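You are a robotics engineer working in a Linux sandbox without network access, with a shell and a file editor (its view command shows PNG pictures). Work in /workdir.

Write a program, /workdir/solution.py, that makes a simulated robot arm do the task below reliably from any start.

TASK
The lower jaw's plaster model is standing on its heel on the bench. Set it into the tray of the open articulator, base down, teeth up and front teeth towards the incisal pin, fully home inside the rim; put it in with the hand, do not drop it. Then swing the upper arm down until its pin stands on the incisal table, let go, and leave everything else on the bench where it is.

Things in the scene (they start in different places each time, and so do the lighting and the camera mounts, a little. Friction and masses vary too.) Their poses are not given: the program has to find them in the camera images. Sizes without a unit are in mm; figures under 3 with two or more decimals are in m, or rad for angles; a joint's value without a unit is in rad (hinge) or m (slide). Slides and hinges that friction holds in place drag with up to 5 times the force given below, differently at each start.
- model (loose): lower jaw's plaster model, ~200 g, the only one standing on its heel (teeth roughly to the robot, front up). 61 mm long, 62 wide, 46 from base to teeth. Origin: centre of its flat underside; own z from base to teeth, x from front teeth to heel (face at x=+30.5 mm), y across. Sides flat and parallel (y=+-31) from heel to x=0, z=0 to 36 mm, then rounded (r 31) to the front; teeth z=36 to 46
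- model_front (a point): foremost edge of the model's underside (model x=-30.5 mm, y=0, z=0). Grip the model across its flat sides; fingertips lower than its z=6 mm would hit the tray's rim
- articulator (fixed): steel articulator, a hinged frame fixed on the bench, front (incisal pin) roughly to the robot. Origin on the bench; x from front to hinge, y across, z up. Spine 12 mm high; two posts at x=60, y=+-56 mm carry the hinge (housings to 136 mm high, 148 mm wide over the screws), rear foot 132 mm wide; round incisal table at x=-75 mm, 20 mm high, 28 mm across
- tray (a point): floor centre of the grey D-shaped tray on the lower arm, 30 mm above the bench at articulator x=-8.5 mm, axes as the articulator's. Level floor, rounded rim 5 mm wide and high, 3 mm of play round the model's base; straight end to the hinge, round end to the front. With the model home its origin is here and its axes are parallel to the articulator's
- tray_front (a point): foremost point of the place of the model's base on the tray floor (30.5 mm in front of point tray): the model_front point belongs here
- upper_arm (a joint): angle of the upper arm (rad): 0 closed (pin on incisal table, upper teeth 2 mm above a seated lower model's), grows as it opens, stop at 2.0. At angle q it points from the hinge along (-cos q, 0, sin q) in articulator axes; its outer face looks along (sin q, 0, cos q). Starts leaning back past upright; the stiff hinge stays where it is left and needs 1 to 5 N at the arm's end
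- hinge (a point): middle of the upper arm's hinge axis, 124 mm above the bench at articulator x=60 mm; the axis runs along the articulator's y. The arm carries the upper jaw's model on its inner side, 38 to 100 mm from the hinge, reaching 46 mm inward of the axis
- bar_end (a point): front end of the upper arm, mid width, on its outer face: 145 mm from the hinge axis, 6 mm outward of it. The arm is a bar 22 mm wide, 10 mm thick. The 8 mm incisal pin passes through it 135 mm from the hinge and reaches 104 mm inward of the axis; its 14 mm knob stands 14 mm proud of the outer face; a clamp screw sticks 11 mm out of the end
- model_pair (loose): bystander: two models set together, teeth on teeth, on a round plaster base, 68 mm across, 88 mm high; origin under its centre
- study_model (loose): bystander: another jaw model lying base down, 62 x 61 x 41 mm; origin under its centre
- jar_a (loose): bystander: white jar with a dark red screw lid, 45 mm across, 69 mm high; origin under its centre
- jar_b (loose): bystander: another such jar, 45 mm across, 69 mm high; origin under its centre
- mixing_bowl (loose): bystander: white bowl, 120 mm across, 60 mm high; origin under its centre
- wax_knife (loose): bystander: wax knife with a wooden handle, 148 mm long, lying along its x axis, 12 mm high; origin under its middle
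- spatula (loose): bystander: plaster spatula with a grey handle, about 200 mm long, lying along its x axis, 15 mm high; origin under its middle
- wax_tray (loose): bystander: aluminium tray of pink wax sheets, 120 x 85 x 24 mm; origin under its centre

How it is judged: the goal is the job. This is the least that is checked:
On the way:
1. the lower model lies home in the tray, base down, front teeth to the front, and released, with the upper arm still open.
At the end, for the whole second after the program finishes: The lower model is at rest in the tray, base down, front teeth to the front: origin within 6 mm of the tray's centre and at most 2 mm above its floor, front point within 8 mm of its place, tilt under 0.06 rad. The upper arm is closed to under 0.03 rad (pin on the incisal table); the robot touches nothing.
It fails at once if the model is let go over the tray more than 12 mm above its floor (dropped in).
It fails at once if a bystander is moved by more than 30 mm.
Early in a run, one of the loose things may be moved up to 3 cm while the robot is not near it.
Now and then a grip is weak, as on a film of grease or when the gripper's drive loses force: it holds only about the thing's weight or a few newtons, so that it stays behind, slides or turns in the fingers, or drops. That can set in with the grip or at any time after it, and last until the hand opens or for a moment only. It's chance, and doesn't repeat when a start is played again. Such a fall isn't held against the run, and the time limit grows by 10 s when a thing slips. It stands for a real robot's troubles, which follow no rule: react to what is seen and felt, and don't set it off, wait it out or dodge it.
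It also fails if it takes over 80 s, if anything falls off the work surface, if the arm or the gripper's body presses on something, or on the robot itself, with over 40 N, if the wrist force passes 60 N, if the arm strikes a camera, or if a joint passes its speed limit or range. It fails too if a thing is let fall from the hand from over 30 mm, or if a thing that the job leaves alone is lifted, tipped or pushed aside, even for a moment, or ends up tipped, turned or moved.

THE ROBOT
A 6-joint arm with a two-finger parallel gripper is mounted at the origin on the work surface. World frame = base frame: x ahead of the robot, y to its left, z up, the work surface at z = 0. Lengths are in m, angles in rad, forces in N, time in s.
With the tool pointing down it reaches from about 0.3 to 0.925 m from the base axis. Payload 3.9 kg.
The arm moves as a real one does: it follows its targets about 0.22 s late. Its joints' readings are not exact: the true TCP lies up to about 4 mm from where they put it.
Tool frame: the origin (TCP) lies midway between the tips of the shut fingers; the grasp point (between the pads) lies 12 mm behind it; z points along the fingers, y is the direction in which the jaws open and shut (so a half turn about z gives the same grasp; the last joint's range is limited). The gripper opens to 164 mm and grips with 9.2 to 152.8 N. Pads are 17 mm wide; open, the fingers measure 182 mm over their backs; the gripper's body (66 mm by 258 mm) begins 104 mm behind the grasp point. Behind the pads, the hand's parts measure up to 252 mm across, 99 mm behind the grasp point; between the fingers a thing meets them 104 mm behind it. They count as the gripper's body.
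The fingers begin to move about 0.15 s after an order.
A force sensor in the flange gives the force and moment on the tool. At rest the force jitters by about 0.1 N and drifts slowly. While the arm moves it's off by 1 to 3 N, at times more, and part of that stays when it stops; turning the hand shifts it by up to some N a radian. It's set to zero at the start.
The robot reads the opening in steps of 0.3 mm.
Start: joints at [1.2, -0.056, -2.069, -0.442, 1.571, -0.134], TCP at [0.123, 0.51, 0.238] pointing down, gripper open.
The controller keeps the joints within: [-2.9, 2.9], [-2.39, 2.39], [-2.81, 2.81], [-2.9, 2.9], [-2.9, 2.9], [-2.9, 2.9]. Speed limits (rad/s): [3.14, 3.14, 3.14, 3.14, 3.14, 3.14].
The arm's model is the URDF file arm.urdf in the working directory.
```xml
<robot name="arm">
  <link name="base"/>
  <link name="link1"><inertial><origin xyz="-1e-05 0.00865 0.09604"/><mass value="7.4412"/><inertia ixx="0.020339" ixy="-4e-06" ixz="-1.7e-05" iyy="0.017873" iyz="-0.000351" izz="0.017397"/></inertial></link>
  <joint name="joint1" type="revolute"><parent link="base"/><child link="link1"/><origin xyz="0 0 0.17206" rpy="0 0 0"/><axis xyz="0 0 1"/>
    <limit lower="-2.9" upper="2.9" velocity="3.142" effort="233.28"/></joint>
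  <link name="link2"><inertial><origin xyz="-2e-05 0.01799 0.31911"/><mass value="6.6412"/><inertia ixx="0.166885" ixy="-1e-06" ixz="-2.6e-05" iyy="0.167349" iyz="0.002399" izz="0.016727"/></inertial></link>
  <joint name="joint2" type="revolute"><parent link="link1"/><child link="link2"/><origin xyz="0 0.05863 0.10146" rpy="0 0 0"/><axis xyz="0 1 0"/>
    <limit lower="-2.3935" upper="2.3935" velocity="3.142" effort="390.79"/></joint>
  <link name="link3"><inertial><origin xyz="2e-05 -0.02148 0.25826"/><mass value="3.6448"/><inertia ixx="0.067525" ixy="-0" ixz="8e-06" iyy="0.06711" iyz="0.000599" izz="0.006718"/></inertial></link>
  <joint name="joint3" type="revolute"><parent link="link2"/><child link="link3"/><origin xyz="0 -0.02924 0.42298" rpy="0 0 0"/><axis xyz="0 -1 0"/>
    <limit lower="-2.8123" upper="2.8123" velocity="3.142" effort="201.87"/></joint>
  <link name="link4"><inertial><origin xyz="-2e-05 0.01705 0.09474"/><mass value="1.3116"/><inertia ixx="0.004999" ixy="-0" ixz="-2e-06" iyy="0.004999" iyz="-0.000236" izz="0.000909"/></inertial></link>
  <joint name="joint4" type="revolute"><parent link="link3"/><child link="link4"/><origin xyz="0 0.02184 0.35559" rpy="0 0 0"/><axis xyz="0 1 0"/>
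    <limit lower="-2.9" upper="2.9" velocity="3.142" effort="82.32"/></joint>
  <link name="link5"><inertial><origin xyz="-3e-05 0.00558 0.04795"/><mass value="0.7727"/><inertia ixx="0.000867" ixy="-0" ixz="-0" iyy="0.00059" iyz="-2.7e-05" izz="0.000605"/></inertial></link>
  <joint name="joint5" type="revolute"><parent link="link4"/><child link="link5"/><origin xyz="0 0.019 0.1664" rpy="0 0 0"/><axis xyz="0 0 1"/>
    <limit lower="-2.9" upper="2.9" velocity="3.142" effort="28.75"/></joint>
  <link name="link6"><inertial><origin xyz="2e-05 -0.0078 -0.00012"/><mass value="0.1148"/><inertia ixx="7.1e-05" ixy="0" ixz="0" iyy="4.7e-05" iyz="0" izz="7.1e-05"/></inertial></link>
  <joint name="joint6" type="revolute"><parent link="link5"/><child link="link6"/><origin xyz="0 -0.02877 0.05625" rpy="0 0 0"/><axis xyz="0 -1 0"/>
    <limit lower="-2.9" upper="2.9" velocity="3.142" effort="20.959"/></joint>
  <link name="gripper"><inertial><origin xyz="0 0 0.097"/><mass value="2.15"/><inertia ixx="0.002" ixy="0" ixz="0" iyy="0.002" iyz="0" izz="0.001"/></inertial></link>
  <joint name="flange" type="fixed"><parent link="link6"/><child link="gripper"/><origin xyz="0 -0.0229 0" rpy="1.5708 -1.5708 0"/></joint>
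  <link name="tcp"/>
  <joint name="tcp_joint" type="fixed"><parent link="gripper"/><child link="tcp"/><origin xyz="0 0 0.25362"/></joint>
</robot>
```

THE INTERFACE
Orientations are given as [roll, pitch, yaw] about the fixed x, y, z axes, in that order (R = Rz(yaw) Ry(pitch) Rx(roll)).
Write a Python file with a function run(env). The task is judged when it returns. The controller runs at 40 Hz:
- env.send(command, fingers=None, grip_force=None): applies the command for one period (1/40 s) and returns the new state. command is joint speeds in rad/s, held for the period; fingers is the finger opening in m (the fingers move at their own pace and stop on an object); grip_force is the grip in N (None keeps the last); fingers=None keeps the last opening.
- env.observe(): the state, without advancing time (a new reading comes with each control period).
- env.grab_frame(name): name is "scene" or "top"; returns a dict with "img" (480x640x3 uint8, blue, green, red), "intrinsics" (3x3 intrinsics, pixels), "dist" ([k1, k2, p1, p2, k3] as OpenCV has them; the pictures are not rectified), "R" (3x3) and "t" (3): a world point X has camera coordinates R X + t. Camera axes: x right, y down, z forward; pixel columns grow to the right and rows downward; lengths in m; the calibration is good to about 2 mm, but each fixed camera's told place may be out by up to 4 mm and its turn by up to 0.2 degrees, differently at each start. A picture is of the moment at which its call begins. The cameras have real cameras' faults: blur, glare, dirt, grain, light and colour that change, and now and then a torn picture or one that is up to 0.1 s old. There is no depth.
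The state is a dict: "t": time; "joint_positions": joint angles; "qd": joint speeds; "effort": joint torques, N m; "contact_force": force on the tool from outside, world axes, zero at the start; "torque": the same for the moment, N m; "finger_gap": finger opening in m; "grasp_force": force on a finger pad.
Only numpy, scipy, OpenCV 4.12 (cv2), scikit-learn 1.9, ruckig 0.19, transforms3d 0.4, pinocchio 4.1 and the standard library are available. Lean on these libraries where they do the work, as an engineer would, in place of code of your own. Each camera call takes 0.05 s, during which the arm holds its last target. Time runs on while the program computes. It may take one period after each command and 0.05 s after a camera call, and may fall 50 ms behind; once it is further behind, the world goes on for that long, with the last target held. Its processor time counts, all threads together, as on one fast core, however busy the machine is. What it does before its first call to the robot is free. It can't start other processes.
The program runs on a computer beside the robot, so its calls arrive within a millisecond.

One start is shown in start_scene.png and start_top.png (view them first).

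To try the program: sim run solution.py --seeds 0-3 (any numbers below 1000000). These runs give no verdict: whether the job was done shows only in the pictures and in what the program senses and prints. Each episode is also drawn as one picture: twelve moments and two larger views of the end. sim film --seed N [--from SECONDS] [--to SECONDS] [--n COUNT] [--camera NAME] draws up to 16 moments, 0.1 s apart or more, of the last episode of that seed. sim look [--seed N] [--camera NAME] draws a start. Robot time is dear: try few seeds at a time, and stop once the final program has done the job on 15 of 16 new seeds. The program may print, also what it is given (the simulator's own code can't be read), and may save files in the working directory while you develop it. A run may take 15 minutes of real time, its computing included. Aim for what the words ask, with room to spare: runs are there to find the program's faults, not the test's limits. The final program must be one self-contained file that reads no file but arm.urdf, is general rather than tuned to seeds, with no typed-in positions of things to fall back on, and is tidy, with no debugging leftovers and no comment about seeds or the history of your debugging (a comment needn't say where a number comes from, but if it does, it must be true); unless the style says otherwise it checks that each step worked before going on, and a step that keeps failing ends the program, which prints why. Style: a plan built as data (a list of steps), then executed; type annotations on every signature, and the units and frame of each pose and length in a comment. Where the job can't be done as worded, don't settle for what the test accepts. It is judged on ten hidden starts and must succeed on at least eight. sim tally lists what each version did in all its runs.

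View /workdir/start_scene.png

View /workdir/start_top.png

```bash
cd /workdir; ls -la; cat arm.urdf | head -50; sim --help; nproc; python3 -V
```

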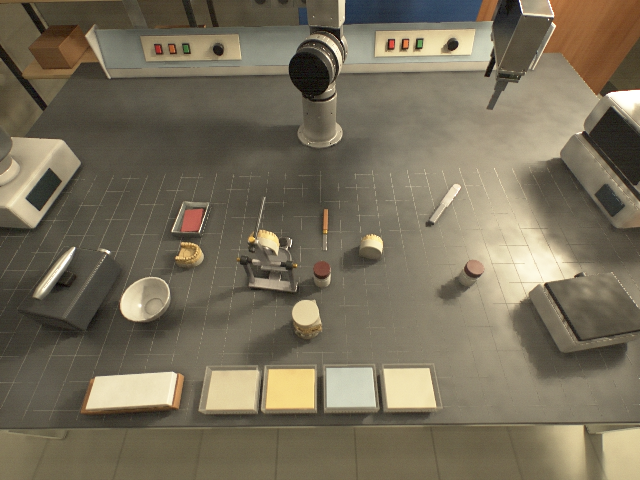

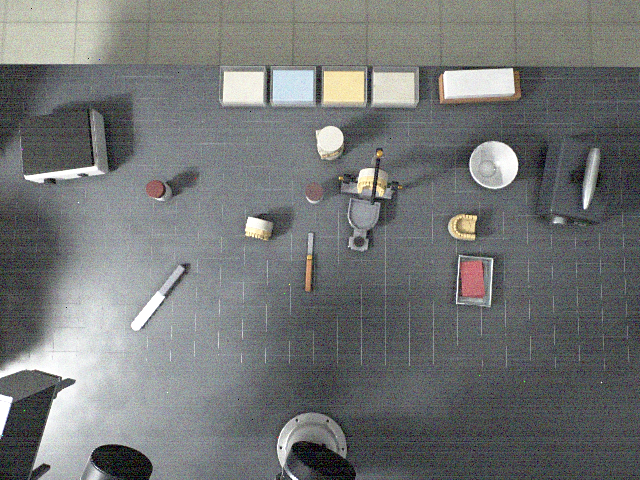

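```text
total 1152
drwxr-xr-x  3 agent agent   4096 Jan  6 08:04 .
drwxr-xr-x 23 root  root    4096 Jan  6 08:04 ..
-rw-r--r--  1 agent agent   3058 Jan  1  1970 arm.urdf
drwxr-xr-x  2 agent agent   4096 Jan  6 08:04 pics
-rw-r--r--  1 agent agent 465247 Jan  1  1970 start_scene.png
-rw-r--r--  1 agent agent 692814 Jan  1  1970 start_top.png
<robot name="arm">
  <link name="base"/>
  <link name="link1"><inertial><origin xyz="-1e-05 0.00865 0.09604"/><mass value="7.4412"/><inertia ixx="0.020339" ixy="-4e-06" ixz="-1.7e-05" iyy="0.017873" iyz="-0.000351" izz="0.017397"/></inertial></link>
  <joint name="joint1" type="revolute"><parent link="base"/><child link="link1"/><origin xyz="0 0 0.17206" rpy="0 0 0"/><axis xyz="0 0 1"/>
    <limit lower="-2.9" upper="2.9" velocity="3.142" effort="233.28"/></joint>
  <link name="link2"><inertial><origin xyz="-2e-05 0.01799 0.31911"/><mass value="6.6412"/><inertia ixx="0.166885" ixy="-1e-06" ixz="-2.6e-05" iyy="0.167349" iyz="0.002399" izz="0.016727"/></inertial></link>
  <joint name="joint2" type="revolute"><parent link="link1"/><child link="link2"/><origin xyz="0 0.05863 0.10146" rpy="0 0 0"/><axis xyz="0 1 0"/>
    <limit lower="-2.3935" upper="2.3935" velocity="3.142" effort="390.79"/></joint>
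  <link name="link3"><inertial><origin xyz="2e-05 -0.02148 0.25826"/><mass value="3.6448"/><inertia ixx="0.067525" ixy="-0" ixz="8e-06" iyy="0.06711" iyz="0.000599" izz="0.006718"/></inertial></link>
  <joint name="joint3" type="revolute"><parent link="link2"/><child link="link3"/><origin xyz="0 -0.02924 0.42298" rpy="0 0 0"/><axis xyz="0 -1 0"/>
    <limit lower="-2.8123" upper="2.8123" velocity="3.142" effort="201.87"/></joint>
  <link name="link4"><inertial><origin xyz="-2e-05 0.01705 0.09474"/><mass value="1.3116"/><inertia ixx="0.004999" ixy="-0" ixz="-2e-06" iyy="0.004999" iyz="-0.000236" izz="0.000909"/></inertial></link>
  <joint name="joint4" type="revolute"><parent link="link3"/><child link="link4"/><origin xyz="0 0.02184 0.35559" rpy="0 0 0"/><axis xyz="0 1 0"/>
    <limit lower="-2.9" upper="2.9" velocity="3.142" effort="82.32"/></joint>
  <link name="link5"><inertial><origin xyz="-3e-05 0.00558 0.04795"/><mass value="0.7727"/><inertia ixx="0.000867" ixy="-0" ixz="-0" iyy="0.00059" iyz="-2.7e-05" izz="0.000605"/></inertial></link>
  <joint name="joint5" type="revolute"><parent link="link4"/><child link="link5"/><origin xyz="0 0.019 0.1664" rpy="0 0 0"/><axis xyz="0 0 1"/>
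    <limit lower="-2.9" upper="2.9" velocity="3.142" effort="28.75"/></joint>
  <link name="link6"><inertial><origin xyz="2e-05 -0.0078 -0.00012"/><mass value="0.1148"/><inertia ixx="7.1e-05" ixy="0" ixz="0" iyy="4.7e-05" iyz="0" izz="7.1e-05"/></inertial></link>
  <joint name="joint6" type="revolute"><parent link="link5"/><child link="link6"/><origin xyz="0 -0.02877 0.05625" rpy="0 0 0"/><axis xyz="0 -1 0"/>
    <limit lower="-2.9" upper="2.9" velocity="3.142" effort="20.959"/></joint>
  <link name="gripper"><inertial><origin xyz="0 0 0.097"/><mass value="2.15"/><inertia ixx="0.002" ixy="0" ixz="0" iyy="0.002" iyz="0" izz="0.001"/></inertial></link>
  <joint name="flange" type="fixed"><parent link="link6"/><child link="gripper"/><origin xyz="0 -0.0229 0" rpy="1.5708 -1.5708 0"/></joint>
  <link name="tcp"/>
  <joint name="tcp_joint" type="fixed"><parent link="gripper"/><child link="tcp"/><origin xyz="0 0 0.25362"/></joint>
</robot>usage: sim [-h] {run,look,film,tally} ...

positional arguments:
  {run,look,film,tally}

options:
  -h, --help            show this help message and exit
4
Python 3.13.15
```

```bash
cd /workdir; for c in run look film tally; do sim $c --help; done; sim look --seed 1; ls pics; python3 -c "import matplotlib; print(matplotlib.__version__)"; pip list 2>/dev/null
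```

```bash
cd /workdir; python3 -c "
import cv2,numpy as np
a=cv2.imread('start_top.png')[130:270,230:420];b=cv2.imread('start_scene.png')[190:330,220:410]
cv2.imwrite('/tmp/z.png',np.vstack([cv2.resize(x,None,fx=6,fy=6,interpolation=cv2.INTER_CUBIC) for x in (a,b)]))"
```

View /tmp/z.png

```text
usage: sim run [-h] [--seeds SEEDS] [--film] program

positional arguments:
  program

options:
  -h, --help     show this help message and exit
  --seeds SEEDS
  --film
usage: sim look [-h] [--seed SEED] [--camera CAMERA]

options:
  -h, --help       show this help message and exit
  --seed SEED
  --camera CAMERA
usage: sim film [-h] [--seed SEED] [--from START] [--to STOP] [--n N]
                [--camera CAMERA]

options:
  -h, --help       show this help message and exit
  --seed SEED
  --from START
  --to STOP
  --n N
  --camera CAMERA
usage: sim tally [-h] [program]

positional arguments:
  program

options:
  -h, --help  show this help message and exit
picture: /workdir/pics/look_1.png
look_1.png
Traceback (most recent call last):
  File "<string>", line 1, in <module>
    import matplotlib; print(matplotlib.__version__)
    ^^^^^^^^^^^^^^^^^
ModuleNotFoundError: No module named 'matplotlib'
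```

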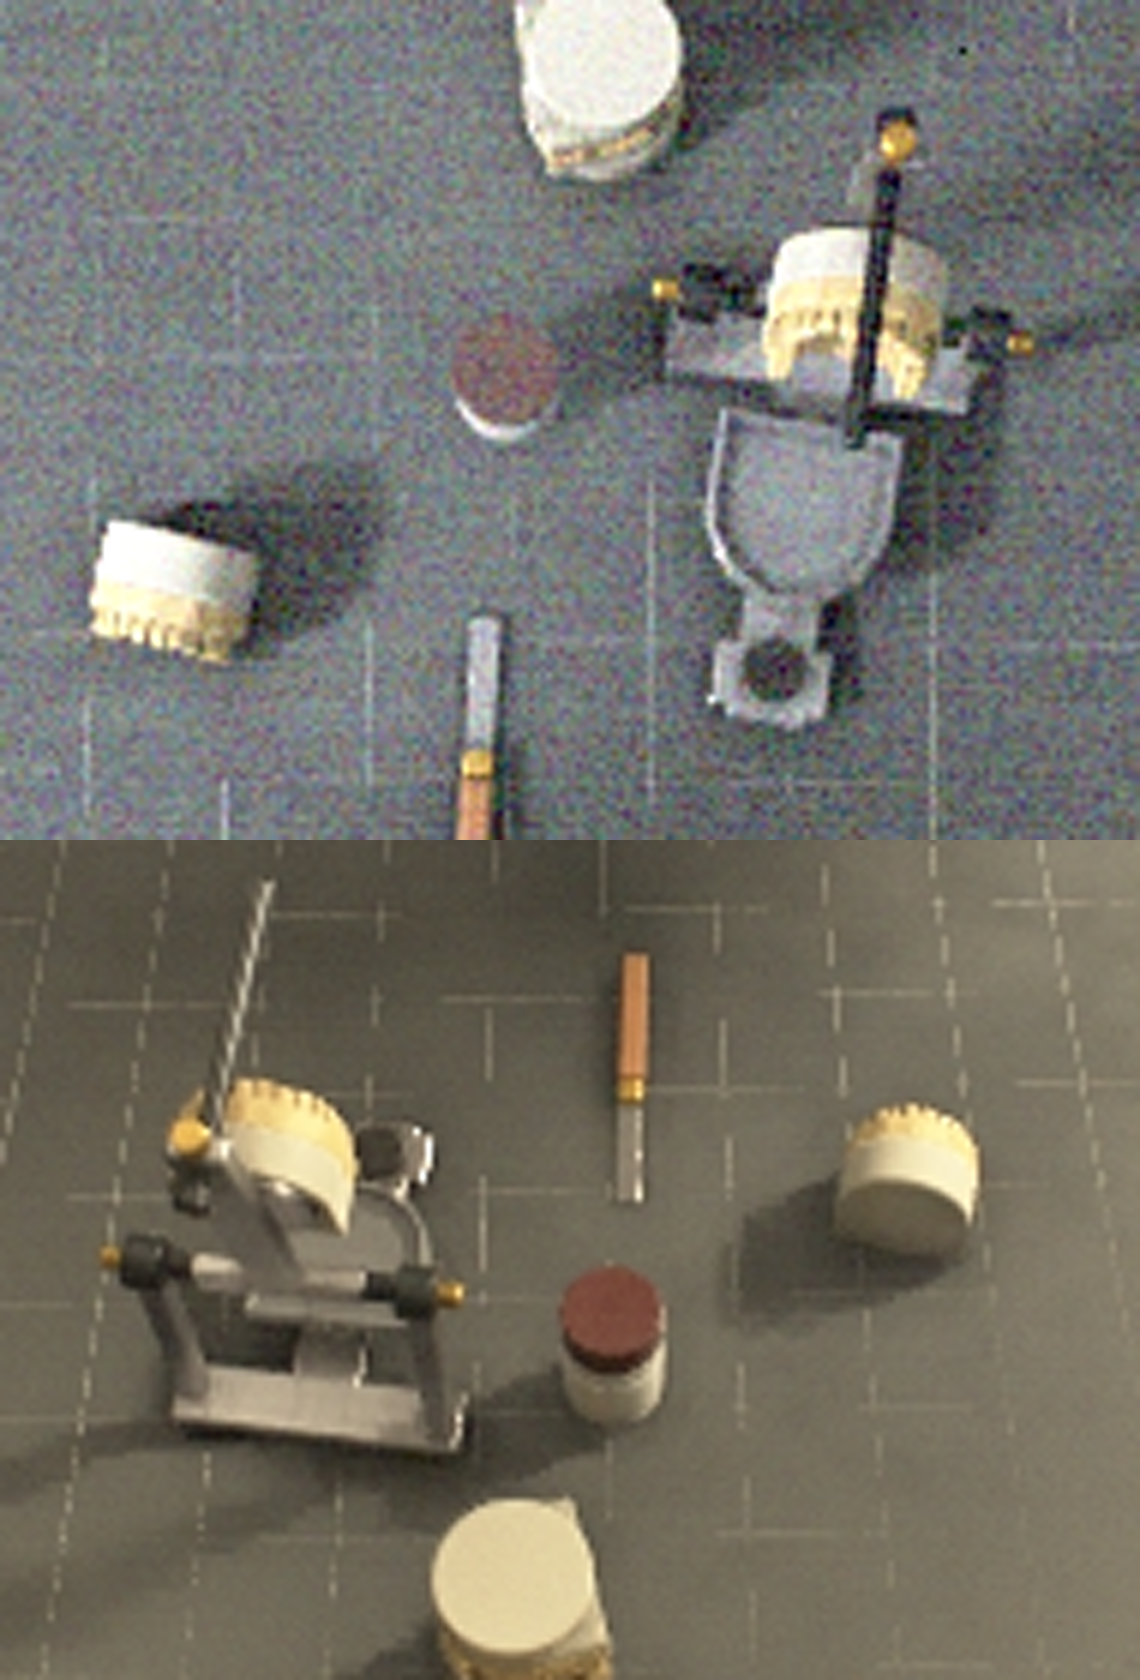

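```bash
cd /workdir; mkdir -p data dev; cat > dev/capture.py <<'E'
import numpy as np, pickle, os, glob
def run(env):
    out={'top':[], 'scene':[]}
    for i in range(10):
        for c in out: out[c].append(env.grab_frame(c))
    out['state']=env.observe()
    n=len(glob.glob('/workdir/data/cap_*.pkl'))
    import hashlib
    h=hashlib.md5(out['top'][0]['t'].tobytes()).hexdigest()[:6]
    pickle.dump(out,open(f'/workdir/data/cap_{h}.pkl','wb'))
    print(h, out['state'])
    for c in ('top','scene'):
        f=out[c][0]; print(c,f['intrinsics'].round(1).tolist(),f['dist'],f['R'].round(3).tolist(),-f['R'].T@f['t'], f.keys())
E
time sim run dev/capture.py --seeds 0-11; ls data pics
```

View /workdir/pics/look_1.png

```text
seed 0: ran (2.3 s)
  peaks (forces smoothed over 0.04 s; joint_speed as a share of its limit): {'wrist_N': 0.03, 'joint_speed': 0.0}
  printed:
    af592e {'t': 1.0, 'joint_positions': array([ 1.19980753, -0.05597382, -2.06954329, -0.44138022,  1.57079941,
           -0.13419887]), 'qd': array([ 1.08261561e-05, -2.57823419e-06,  2.18788201e-04,  3.26152311e-04,
            3.99145838e-04,  3.52000938e-04]), 'effort': array([-2.92231323e-02, -2.67549294e+01,  2.94943709e+01, -7.79648820e+00,
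           -5.14757450e-03,  2.06358033e-02]), 'contact_force': array([ 0.08142182, -0.03512638, -0.13953248]), 'torque': array([-0.00221287,  0.00071373, -0.00193191]), 'grasp_force': 0.0, 'finger_gap': 0.16402}
    top [[489.6, 0.0, 316.4], [0.0, 489.6, 217.2], [0.0, 0.0, 1.0]] [0. 0. 0. 0. 0.] [[0.013, -1.0, -0.0], [-0.996, -0.012, -0.091], [0.091, 0.002, -0.996]] [ 0.44961769 -0.01849539  1.25052327] dict_keys(['img', 'intrinsics', 'dist', 'R', 't'])
    scene [[332.2, 0.0, 319.5], [0.0, 332.2, 239.5], [0.0, 0.0, 1.0]] [ 0.001  -0.0002  0.      0.      0.    ] [[0.012, 1.0, 0.005], [0.829, -0.007, -0.56], [-0.56, 0.011, -0.829]] [ 1.04184995 -0.03068981  0.82398744] dict_keys(['img', 'intrinsics', 'dist', 'R', 't'])
seed 1: ran (2.3 s)
  peaks (forces smoothed over 0.04 s; joint_speed as a share of its limit): {'wrist_N': 0.03, 'joint_speed': 0.0}
  printed:
    8521d0 {'t': 1.0, 'joint_positions': array([ 1.19980896, -0.05597741, -2.06954254, -0.44138317,  1.57079976,
           -0.13420135]), 'qd': array([ 8.84204714e-04, -4.00781605e-04, -7.32997892e-04,  1.27094212e-03,
            8.81310477e-05,  1.31493882e-05]), 'effort': array([ 4.81870304e-02, -2.66798738e+01,  2.94928016e+01, -7.80921730e+00,
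            1.03762804e-03, -3.41562698e-03]), 'contact_force': array([-0.02488602, -0.02736826,  0.3372003 ]), 'torque': array([ 0.00342481,  0.00624731, -0.00246016]), 'grasp_force': 0.0, 'finger_gap': 0.16402}
    top [[489.6, 0.0, 316.4], [0.0, 489.6, 217.2], [0.0, 0.0, 1.0]] [0. 0. 0. 0. 0.] [[0.014, -1.0, 0.027], [-0.995, -0.017, -0.094], [0.094, -0.025, -0.995]] [0.4514508  0.00142562 1.23399897] dict_keys(['img', 'intrinsics', 'dist', 'R', 't'])
    scene [[332.2, 0.0, 319.5], [0.0, 332.2, 239.5], [0.0, 0.0, 1.0]] [ 0.001  -0.0002  0.      0.      0.    ] [[-0.01, 1.0, -0.011], [0.852, 0.003, -0.523], [-0.523, -0.014, -0.852]] [ 1.02513556 -0.01052594  0.82634091] dict_keys(['img', 'intrinsics', 'dist', 'R', 't'])
seed 2: ran (2.3 s)
  peaks (forces smoothed over 0.04 s; joint_speed as a share of its limit): {'wrist_N': 0.03, 'joint_speed': 0.0}
  printed:
    652196 {'t': 1.0, 'joint_positions': array([ 1.19980409, -0.05597762, -2.06954647, -0.44138294,  1.57080291,
           -0.13419699]), 'qd': array([ 1.50858980e-04, -2.82852250e-04,  1.07572604e-04,  1.73762132e-03,
            6.27751312e-04,  3.30356900e-05]), 'effort': array([-5.35276034e-02, -2.67286827e+01,  2.94929588e+01, -7.73171298e+00,
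            2.71425961e-02, -2.69342017e-03]), 'contact_force': array([-0.29231353,  0.23381396,  0.15068087]), 'torque': array([ 0.006123  , -0.00839302, -0.00074481]), 'grasp_force': 0.0, 'finger_gap': 0.16402}
    top [[489.6, 0.0, 316.4], [0.0, 489.6, 217.2], [0.0, 0.0, 1.0]] [0. 0. 0. 0. 0.] [[0.003, -1.0, -0.03], [-0.996, -0.0, -0.086], [0.086, 0.03, -0.996]] [ 0.44751646 -0.02627659  1.23301059] dict_keys(['img', 'intrinsics', 'dist', 'R', 't'])
    scene [[332.2, 0.0, 319.5], [0.0, 332.2, 239.5], [0.0, 0.0, 1.0]] [ 0.001  -0.0002  0.      0.      0.    ] [[-0.01, 1.0, 0.01], [0.841, 0.014, -0.542], [-0.542, 0.003, -0.841]] [ 1.01501194 -0.00606323  0.82049639] dict_keys(['img', 'intrinsics', 'dist', 'R', 't'])
seed 3: ran (2.3 s)
  peaks (forces smoothed over 0.04 s; joint_speed as a share of its limit): {'wrist_N': 0.03, 'joint_speed': 0.0}
  printed:
    f9ba2d {'t': 1.0, 'joint_positions': array([ 1.19980401, -0.05597655, -2.06954204, -0.44138215,  1.57080391,
           -0.13420182]), 'qd': array([-0.00042135, -0.00050227,  0.0007194 ,  0.00211738, -0.00069075,
            0.00021808]), 'effort': array([-1.32848936e-02, -2.67082606e+01,  2.94581246e+01, -7.74546961e+00,
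            9.14845701e-03,  2.33016661e-02]), 'contact_force': array([-0.01498491, -0.14164801,  0.01812973]), 'torque': array([-4.56411266e-03,  7.10431758e-05,  6.18203234e-03]), 'grasp_force': 0.0, 'finger_gap': 0.16402}
    top [[489.6, 0.0, 316.4], [0.0, 489.6, 217.2], [0.0, 0.0, 1.0]] [0. 0. 0. 0. 0.] [[0.014, -1.0, -0.009], [-0.999, -0.013, -0.05], [0.05, 0.009, -0.999]] [ 0.47715252 -0.03121286  1.26537403] dict_keys(['img', 'intrinsics', 'dist', 'R', 't'])
    scene [[332.2, 0.0, 319.5], [0.0, 332.2, 239.5], [0.0, 0.0, 1.0]] [ 0.001  -0.0002  0.      0.      0.    ] [[-0.038, 0.999, -0.003], [0.831, 0.03, -0.555], [-0.555, -0.024, -0.832]] [ 1.03153979 -0.0059389   0.81994721] dict_keys(['img', 'intrinsics', 'dist', 'R', 't'])
seed 4: ran (2.3 s)
  peaks (forces smoothed over 0.04 s; joint_speed as a share of its limit): {'wrist_N': 0.03, 'joint_speed': 0.0}
  printed:
    5bf2fb {'t': 1.0, 'joint_positions': array([ 1.19980037, -0.05598105, -2.0695474 , -0.44138118,  1.5707976 ,
           -0.13420615]), 'qd': array([ 0.00046214,  0.00015408,  0.00046405,  0.00108266,  0.00035402,
           -0.00055312]), 'effort': array([-3.58744943e-02, -2.66937367e+01,  2.94988099e+01, -7.74557493e+00,
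           -6.31655308e-02,  2.94529117e-02]), 'contact_force': array([ 0.00592773, -0.0532935 ,  0.10528002]), 'torque': array([-0.00937936, -0.00849866, -0.00070082]), 'grasp_force': 0.0, 'finger_gap': 0.16402}
    top [[489.6, 0.0, 316.4], [0.0, 489.6, 217.2], [0.0, 0.0, 1.0]] [0. 0. 0. 0. 0.] [[-0.027, -1.0, -0.002], [-0.996, 0.027, -0.089], [0.089, -0.001, -0.996]] [ 0.46648522 -0.02620347  1.25796179] dict_keys(['img', 'intrinsics', 'dist', 'R', 't'])
    scene [[332.2, 0.0, 319.5], [0.0, 332.2, 239.5], [0.0, 0.0, 1.0]] [ 0.001  -0.0002  0.      0.      0.    ] [[-0.031, 0.999, 0.012], [0.799, 0.032, -0.6], [-0.601, -0.009, -0.8]] [ 1.05674736 -0.01614377  0.81421168] dict_keys(['img', 'intrinsics', 'dist', 'R', 't'])
seed 5: ran (2.3 s)
  peaks (forces smoothed over 0.04 s; joint_speed as a share of its limit): {'wrist_N': 0.03, 'joint_speed': 0.0}
  printed:
    ea48b8 {'t': 1.0, 'joint_positions': array([ 1.19979794, -0.05597915, -2.06954165, -0.44137954,  1.57080221,
           -0.13420071]), 'qd': array([-3.02288378e-04, -8.51654577e-04,  3.11706794e-05,  4.11066998e-04,
            1.15161435e-04, -7.98035211e-04]), 'effort': array([ 2.51021431e-02, -2.66876339e+01,  2.95065772e+01, -7.78734299e+00,
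            4.73319664e-03, -2.95625916e-02]), 'contact_force': array([0.17634543, 0.15884017, 0.04749165]), 'torque': array([ 0.00402456, -0.00214916, -0.00227021]), 'grasp_force': 0.0, 'finger_gap': 0.16402}
    top [[489.6, 0.0, 316.4], [0.0, 489.6, 217.2], [0.0, 0.0, 1.0]] [0. 0. 0. 0. 0.] [[-0.006, -1.0, 0.006], [-0.997, 0.005, -0.08], [0.08, -0.006, -0.997]] [ 0.45429237 -0.0181562   1.26543126] dict_keys(['img', 'intrinsics', 'dist', 'R', 't'])
    scene [[332.2, 0.0, 319.5], [0.0, 332.2, 239.5], [0.0, 0.0, 1.0]] [ 0.001  -0.0002  0.      0.      0.    ] [[-0.026, 1.0, -0.0], [0.824, 0.021, -0.567], [-0.566, -0.015, -0.824]] [ 1.05307894 -0.01233583  0.82097402] dict_keys(['img', 'intrinsics', 'dist', 'R', 't'])
seed 6: ran (2.3 s)
  peaks (forces smoothed over 0.04 s; joint_speed as a share of its limit): {'wrist_N': 0.03, 'joint_speed': 0.0}
  printed:
    2b5254 {'t': 1.0, 'joint_positions': array([ 1.19979134, -0.05597519, -2.06954158, -0.44138032,  1.57080291,
           -0.13420423]), 'qd': array([-0.00023086, -0.0006238 , -0.00076423,  0.00180338,  0.0010486 ,
            0.00076537]), 'effort': array([-9.70520962e-03, -2.66643591e+01,  2.94383561e+01, -7.80719690e+00,
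           -2.34442388e-02,  1.82021760e-03]), 'contact_force': array([-0.10289493, -0.03883137, -0.14542302]), 'torque': array([-0.00792429,  0.0132291 , -0.00277303]), 'grasp_force': 0.0, 'finger_gap': 0.16402}
    top [[489.6, 0.0, 316.4], [0.0, 489.6, 217.2], [0.0, 0.0, 1.0]] [0. 0. 0. 0. 0.] [[0.018, -1.0, 0.012], [-0.994, -0.019, -0.108], [0.108, -0.01, -0.994]] [ 0.44694647 -0.01446876  1.23104302] dict_keys(['img', 'intrinsics', 'dist', 'R', 't'])
    scene [[332.2, 0.0, 319.5], [0.0, 332.2, 239.5], [0.0, 0.0, 1.0]] [ 0.001  -0.0002  0.      0.      0.    ] [[-0.035, 0.999, 0.009], [0.825, 0.034, -0.564], [-0.564, -0.012, -0.826]] [ 1.04343469 -0.00441387  0.82923344] dict_keys(['img', 'intrinsics', 'dist', 'R', 't'])
seed 7: ran (2.3 s)
  peaks (forces smoothed over 0.04 s; joint_speed as a share of its limit): {'wrist_N': 0.03, 'joint_speed': 0.0}
  printed:
    e3c1b2 {'t': 1.0, 'joint_positions': array([ 1.19980828, -0.05597485, -2.06954189, -0.44138303,  1.57080081,
           -0.13419948]), 'qd': array([-0.00014192,  0.00016384,  0.00032524,  0.00093704,  0.00090126,
           -0.00019837]), 'effort': array([ 1.85857128e-02, -2.66622461e+01,  2.94967861e+01, -7.77086024e+00,
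            2.02408427e-03, -4.30623673e-03]), 'contact_force': array([ 0.13888545, -0.06041332, -0.15873889]), 'torque': array([ 0.00059209, -0.01777464, -0.00090884]), 'grasp_force': 0.0, 'finger_gap': 0.16402}
    top [[489.6, 0.0, 316.4], [0.0, 489.6, 217.2], [0.0, 0.0, 1.0]] [0. 0. 0. 0. 0.] [[0.028, -1.0, -0.014], [-0.994, -0.026, -0.106], [0.106, 0.017, -0.994]] [ 0.43822618 -0.01806002  1.24135067] dict_keys(['img', 'intrinsics', 'dist', 'R', 't'])
    scene [[332.2, 0.0, 319.5], [0.0, 332.2, 239.5], [0.0, 0.0, 1.0]] [ 0.001  -0.0002  0.      0.      0.    ] [[0.029, 0.999, -0.015], [0.84, -0.032, -0.542], [-0.542, 0.003, -0.84]] [ 1.0156241  -0.02416052  0.80159905] dict_keys(['img', 'intrinsics', 'dist', 'R', 't'])
seed 8: ran (2.3 s)
  peaks (forces smoothed over 0.04 s; joint_speed as a share of its limit): {'wrist_N': 0.03, 'joint_speed': 0.0}
  printed:
    40e2d3 {'t': 1.0, 'joint_positions': array([ 1.19980082, -0.05596979, -2.06954566, -0.44137708,  1.57079699,
           -0.13419904]), 'qd': array([-5.34833944e-04, -3.74732646e-05,  2.32286583e-04,  6.20341934e-04,
           -4.14171704e-04, -6.71066708e-04]), 'effort': array([-1.75982355e-02, -2.66570782e+01,  2.94549534e+01, -7.81128323e+00,
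            4.30235135e-02, -1.46349337e-02]), 'contact_force': array([ 0.0604099 , -0.04722814, -0.47522707]), 'torque': array([-0.00221626,  0.01400796,  0.00196909]), 'grasp_force': 0.0, 'finger_gap': 0.16402}
    top [[489.6, 0.0, 316.4], [0.0, 489.6, 217.2], [0.0, 0.0, 1.0]] [0. 0. 0. 0. 0.] [[0.021, -1.0, 0.009], [-0.996, -0.022, -0.089], [0.089, -0.007, -0.996]] [ 0.45077924 -0.00362103  1.26599671] dict_keys(['img', 'intrinsics', 'dist', 'R', 't'])
    scene [[332.2, 0.0, 319.5], [0.0, 332.2, 239.5], [0.0, 0.0, 1.0]] [ 0.001  -0.0002  0.      0.      0.    ] [[-0.066, 0.998, 0.002], [0.821, 0.055, -0.568], [-0.567, -0.036, -0.823]] [1.03992388 0.00664329 0.81879054] dict_keys(['img', 'intrinsics', 'dist', 'R', 't'])
seed 9: ran (2.3 s)
  peaks (forces smoothed over 0.04 s; joint_speed as a share of its limit): {'wrist_N': 0.03, 'joint_speed': 0.0}
  printed:
    5e87fb {'t': 1.0, 'joint_positions': array([ 1.19980359, -0.05597503, -2.06953669, -0.4413791 ,  1.5708019 ,
           -0.13419795]), 'qd': array([ 4.04053708e-04, -2.72489902e-04,  1.29489578e-04,  1.42287554e-04,
            2.56816135e-06,  7.07041320e-04]), 'effort': array([-7.02331745e-03, -2.66929763e+01,  2.95130270e+01, -7.82670205e+00,
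            1.83168272e-02, -1.36406580e-02]), 'contact_force': array([ 0.1583392 , -0.34439648, -0.10041868]), 'torque': array([ 0.00405548, -0.00790341,  0.01104161]), 'grasp_force': 0.0, 'finger_gap': 0.16402}
    top [[489.6, 0.0, 316.4], [0.0, 489.6, 217.2], [0.0, 0.0, 1.0]] [0. 0. 0. 0. 0.] [[0.018, -1.0, -0.016], [-0.996, -0.016, -0.092], [0.092, 0.018, -0.996]] [ 0.46388491 -0.02483491  1.24992393] dict_keys(['img', 'intrinsics', 'dist', 'R', 't'])
    scene [[332.2, 0.0, 319.5], [0.0, 332.2, 239.5], [0.0, 0.0, 1.0]] [ 0.001  -0.0002  0.      0.      0.    ] [[0.024, 1.0, 0.01], [0.835, -0.015, -0.55], [-0.55, 0.021, -0.835]] [ 1.01428696 -0.01172324  0.82823011] dict_keys(['img', 'intrinsics', 'dist', 'R', 't'])
seed 10: ran (2.3 s)
  peaks (forces smoothed over 0.04 s; joint_speed as a share of its limit): {'wrist_N': 0.03, 'joint_speed': 0.0}
  printed:
    6bb19f {'t': 1.0, 'joint_positions': array([ 1.19980113, -0.0559778 , -2.0695466 , -0.44137779,  1.57080338,
           -0.13420028]), 'qd': array([ 3.52230069e-04, -6.13268133e-04,  1.29835803e-05,  6.94070068e-05,
           -9.00822973e-04,  3.38081875e-04]), 'effort': array([ 2.72000832e-02, -2.66489849e+01,  2.95315850e+01, -7.76697510e+00,
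            3.00963549e-02,  9.66579763e-03]), 'contact_force': array([ 0.02709338,  0.0419801 , -0.01654013]), 'torque': array([ 0.01904954,  0.00072273, -0.00580391]), 'grasp_force': 0.0, 'finger_gap': 0.16402}
    top [[489.6, 0.0, 316.4], [0.0, 489.6, 217.2], [0.0, 0.0, 1.0]] [0. 0. 0. 0. 0.] [[-0.029, -0.999, -0.032], [-0.995, 0.032, -0.094], [0.095, 0.029, -0.995]] [ 0.44660889 -0.02443133  1.2544098 ] dict_keys(['img', 'intrinsics', 'dist', 'R', 't'])
    scene [[332.2, 0.0, 319.5], [0.0, 332.2, 239.5], [0.0, 0.0, 1.0]] [ 0.001  -0.0002  0.      0.      0.    ] [[-0.045, 0.999, 0.018], [0.825, 0.047, -0.563], [-0.563, -0.011, -0.826]] [ 1.05266232 -0.01922578  0.80203469] dict_keys(['img', 'intrinsics', 'dist', 'R', 't'])
seed 11: ran (2.3 s)
  peaks (forces smoothed over 0.04 s; joint_speed as a share of its limit): {'wrist_N': 0.03, 'joint_speed': 0.0}
  printed:
    94136f {'t': 1.0, 'joint_positions': array([ 1.19980048, -0.05598113, -2.06954633, -0.44137853,  1.57079406,
           -0.13420292]), 'qd': array([-2.01792331e-04, -7.95159817e-05, -5.97257983e-04,  2.78939753e-04,
            2.99532581e-04,  2.50366547e-04]), 'effort': array([-2.37164302e-02, -2.67302077e+01,  2.95122254e+01, -7.81026056e+00,
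           -1.47775192e-02,  4.77878106e-03]), 'contact_force': array([0.00506314, 0.12837607, 0.21443842]), 'torque': array([-0.00533008,  0.00608605,  0.00913689]), 'grasp_force': 0.0, 'finger_gap': 0.16402}
    top [[489.6, 0.0, 316.4], [0.0, 489.6, 217.2], [0.0, 0.0, 1.0]] [0. 0. 0. 0. 0.] [[-0.002, -1.0, -0.014], [-0.998, 0.003, -0.059], [0.059, 0.014, -0.998]] [ 0.46484858 -0.01837462  1.26952279] dict_keys(['img', 'intrinsics', 'dist', 'R', 't'])
    scene [[332.2, 0.0, 319.5], [0.0, 332.2, 239.5], [0.0, 0.0, 1.0]] [ 0.001  -0.0002  0.      0.      0.    ] [[0.035, 0.999, -0.006], [0.848, -0.033, -0.529], [-0.528, 0.013, -0.849]] [ 1.02368743 -0.01577985  0.83477668] dict_keys(['img', 'intrinsics', 'dist', 'R', 't'])
12 run
data:
cap_2b5254.pkl
cap_40e2d3.pkl
cap_5bf2fb.pkl
cap_5e87fb.pkl
cap_652196.pkl
cap_6bb19f.pkl
cap_8521d0.pkl
cap_94136f.pkl
cap_af592e.pkl
cap_e3c1b2.pkl
cap_ea48b8.pkl
cap_f9ba2d.pkl

pics:
look_1.png

real	1m34.916s
user	0m0.066s
sys	0m0.008s
```

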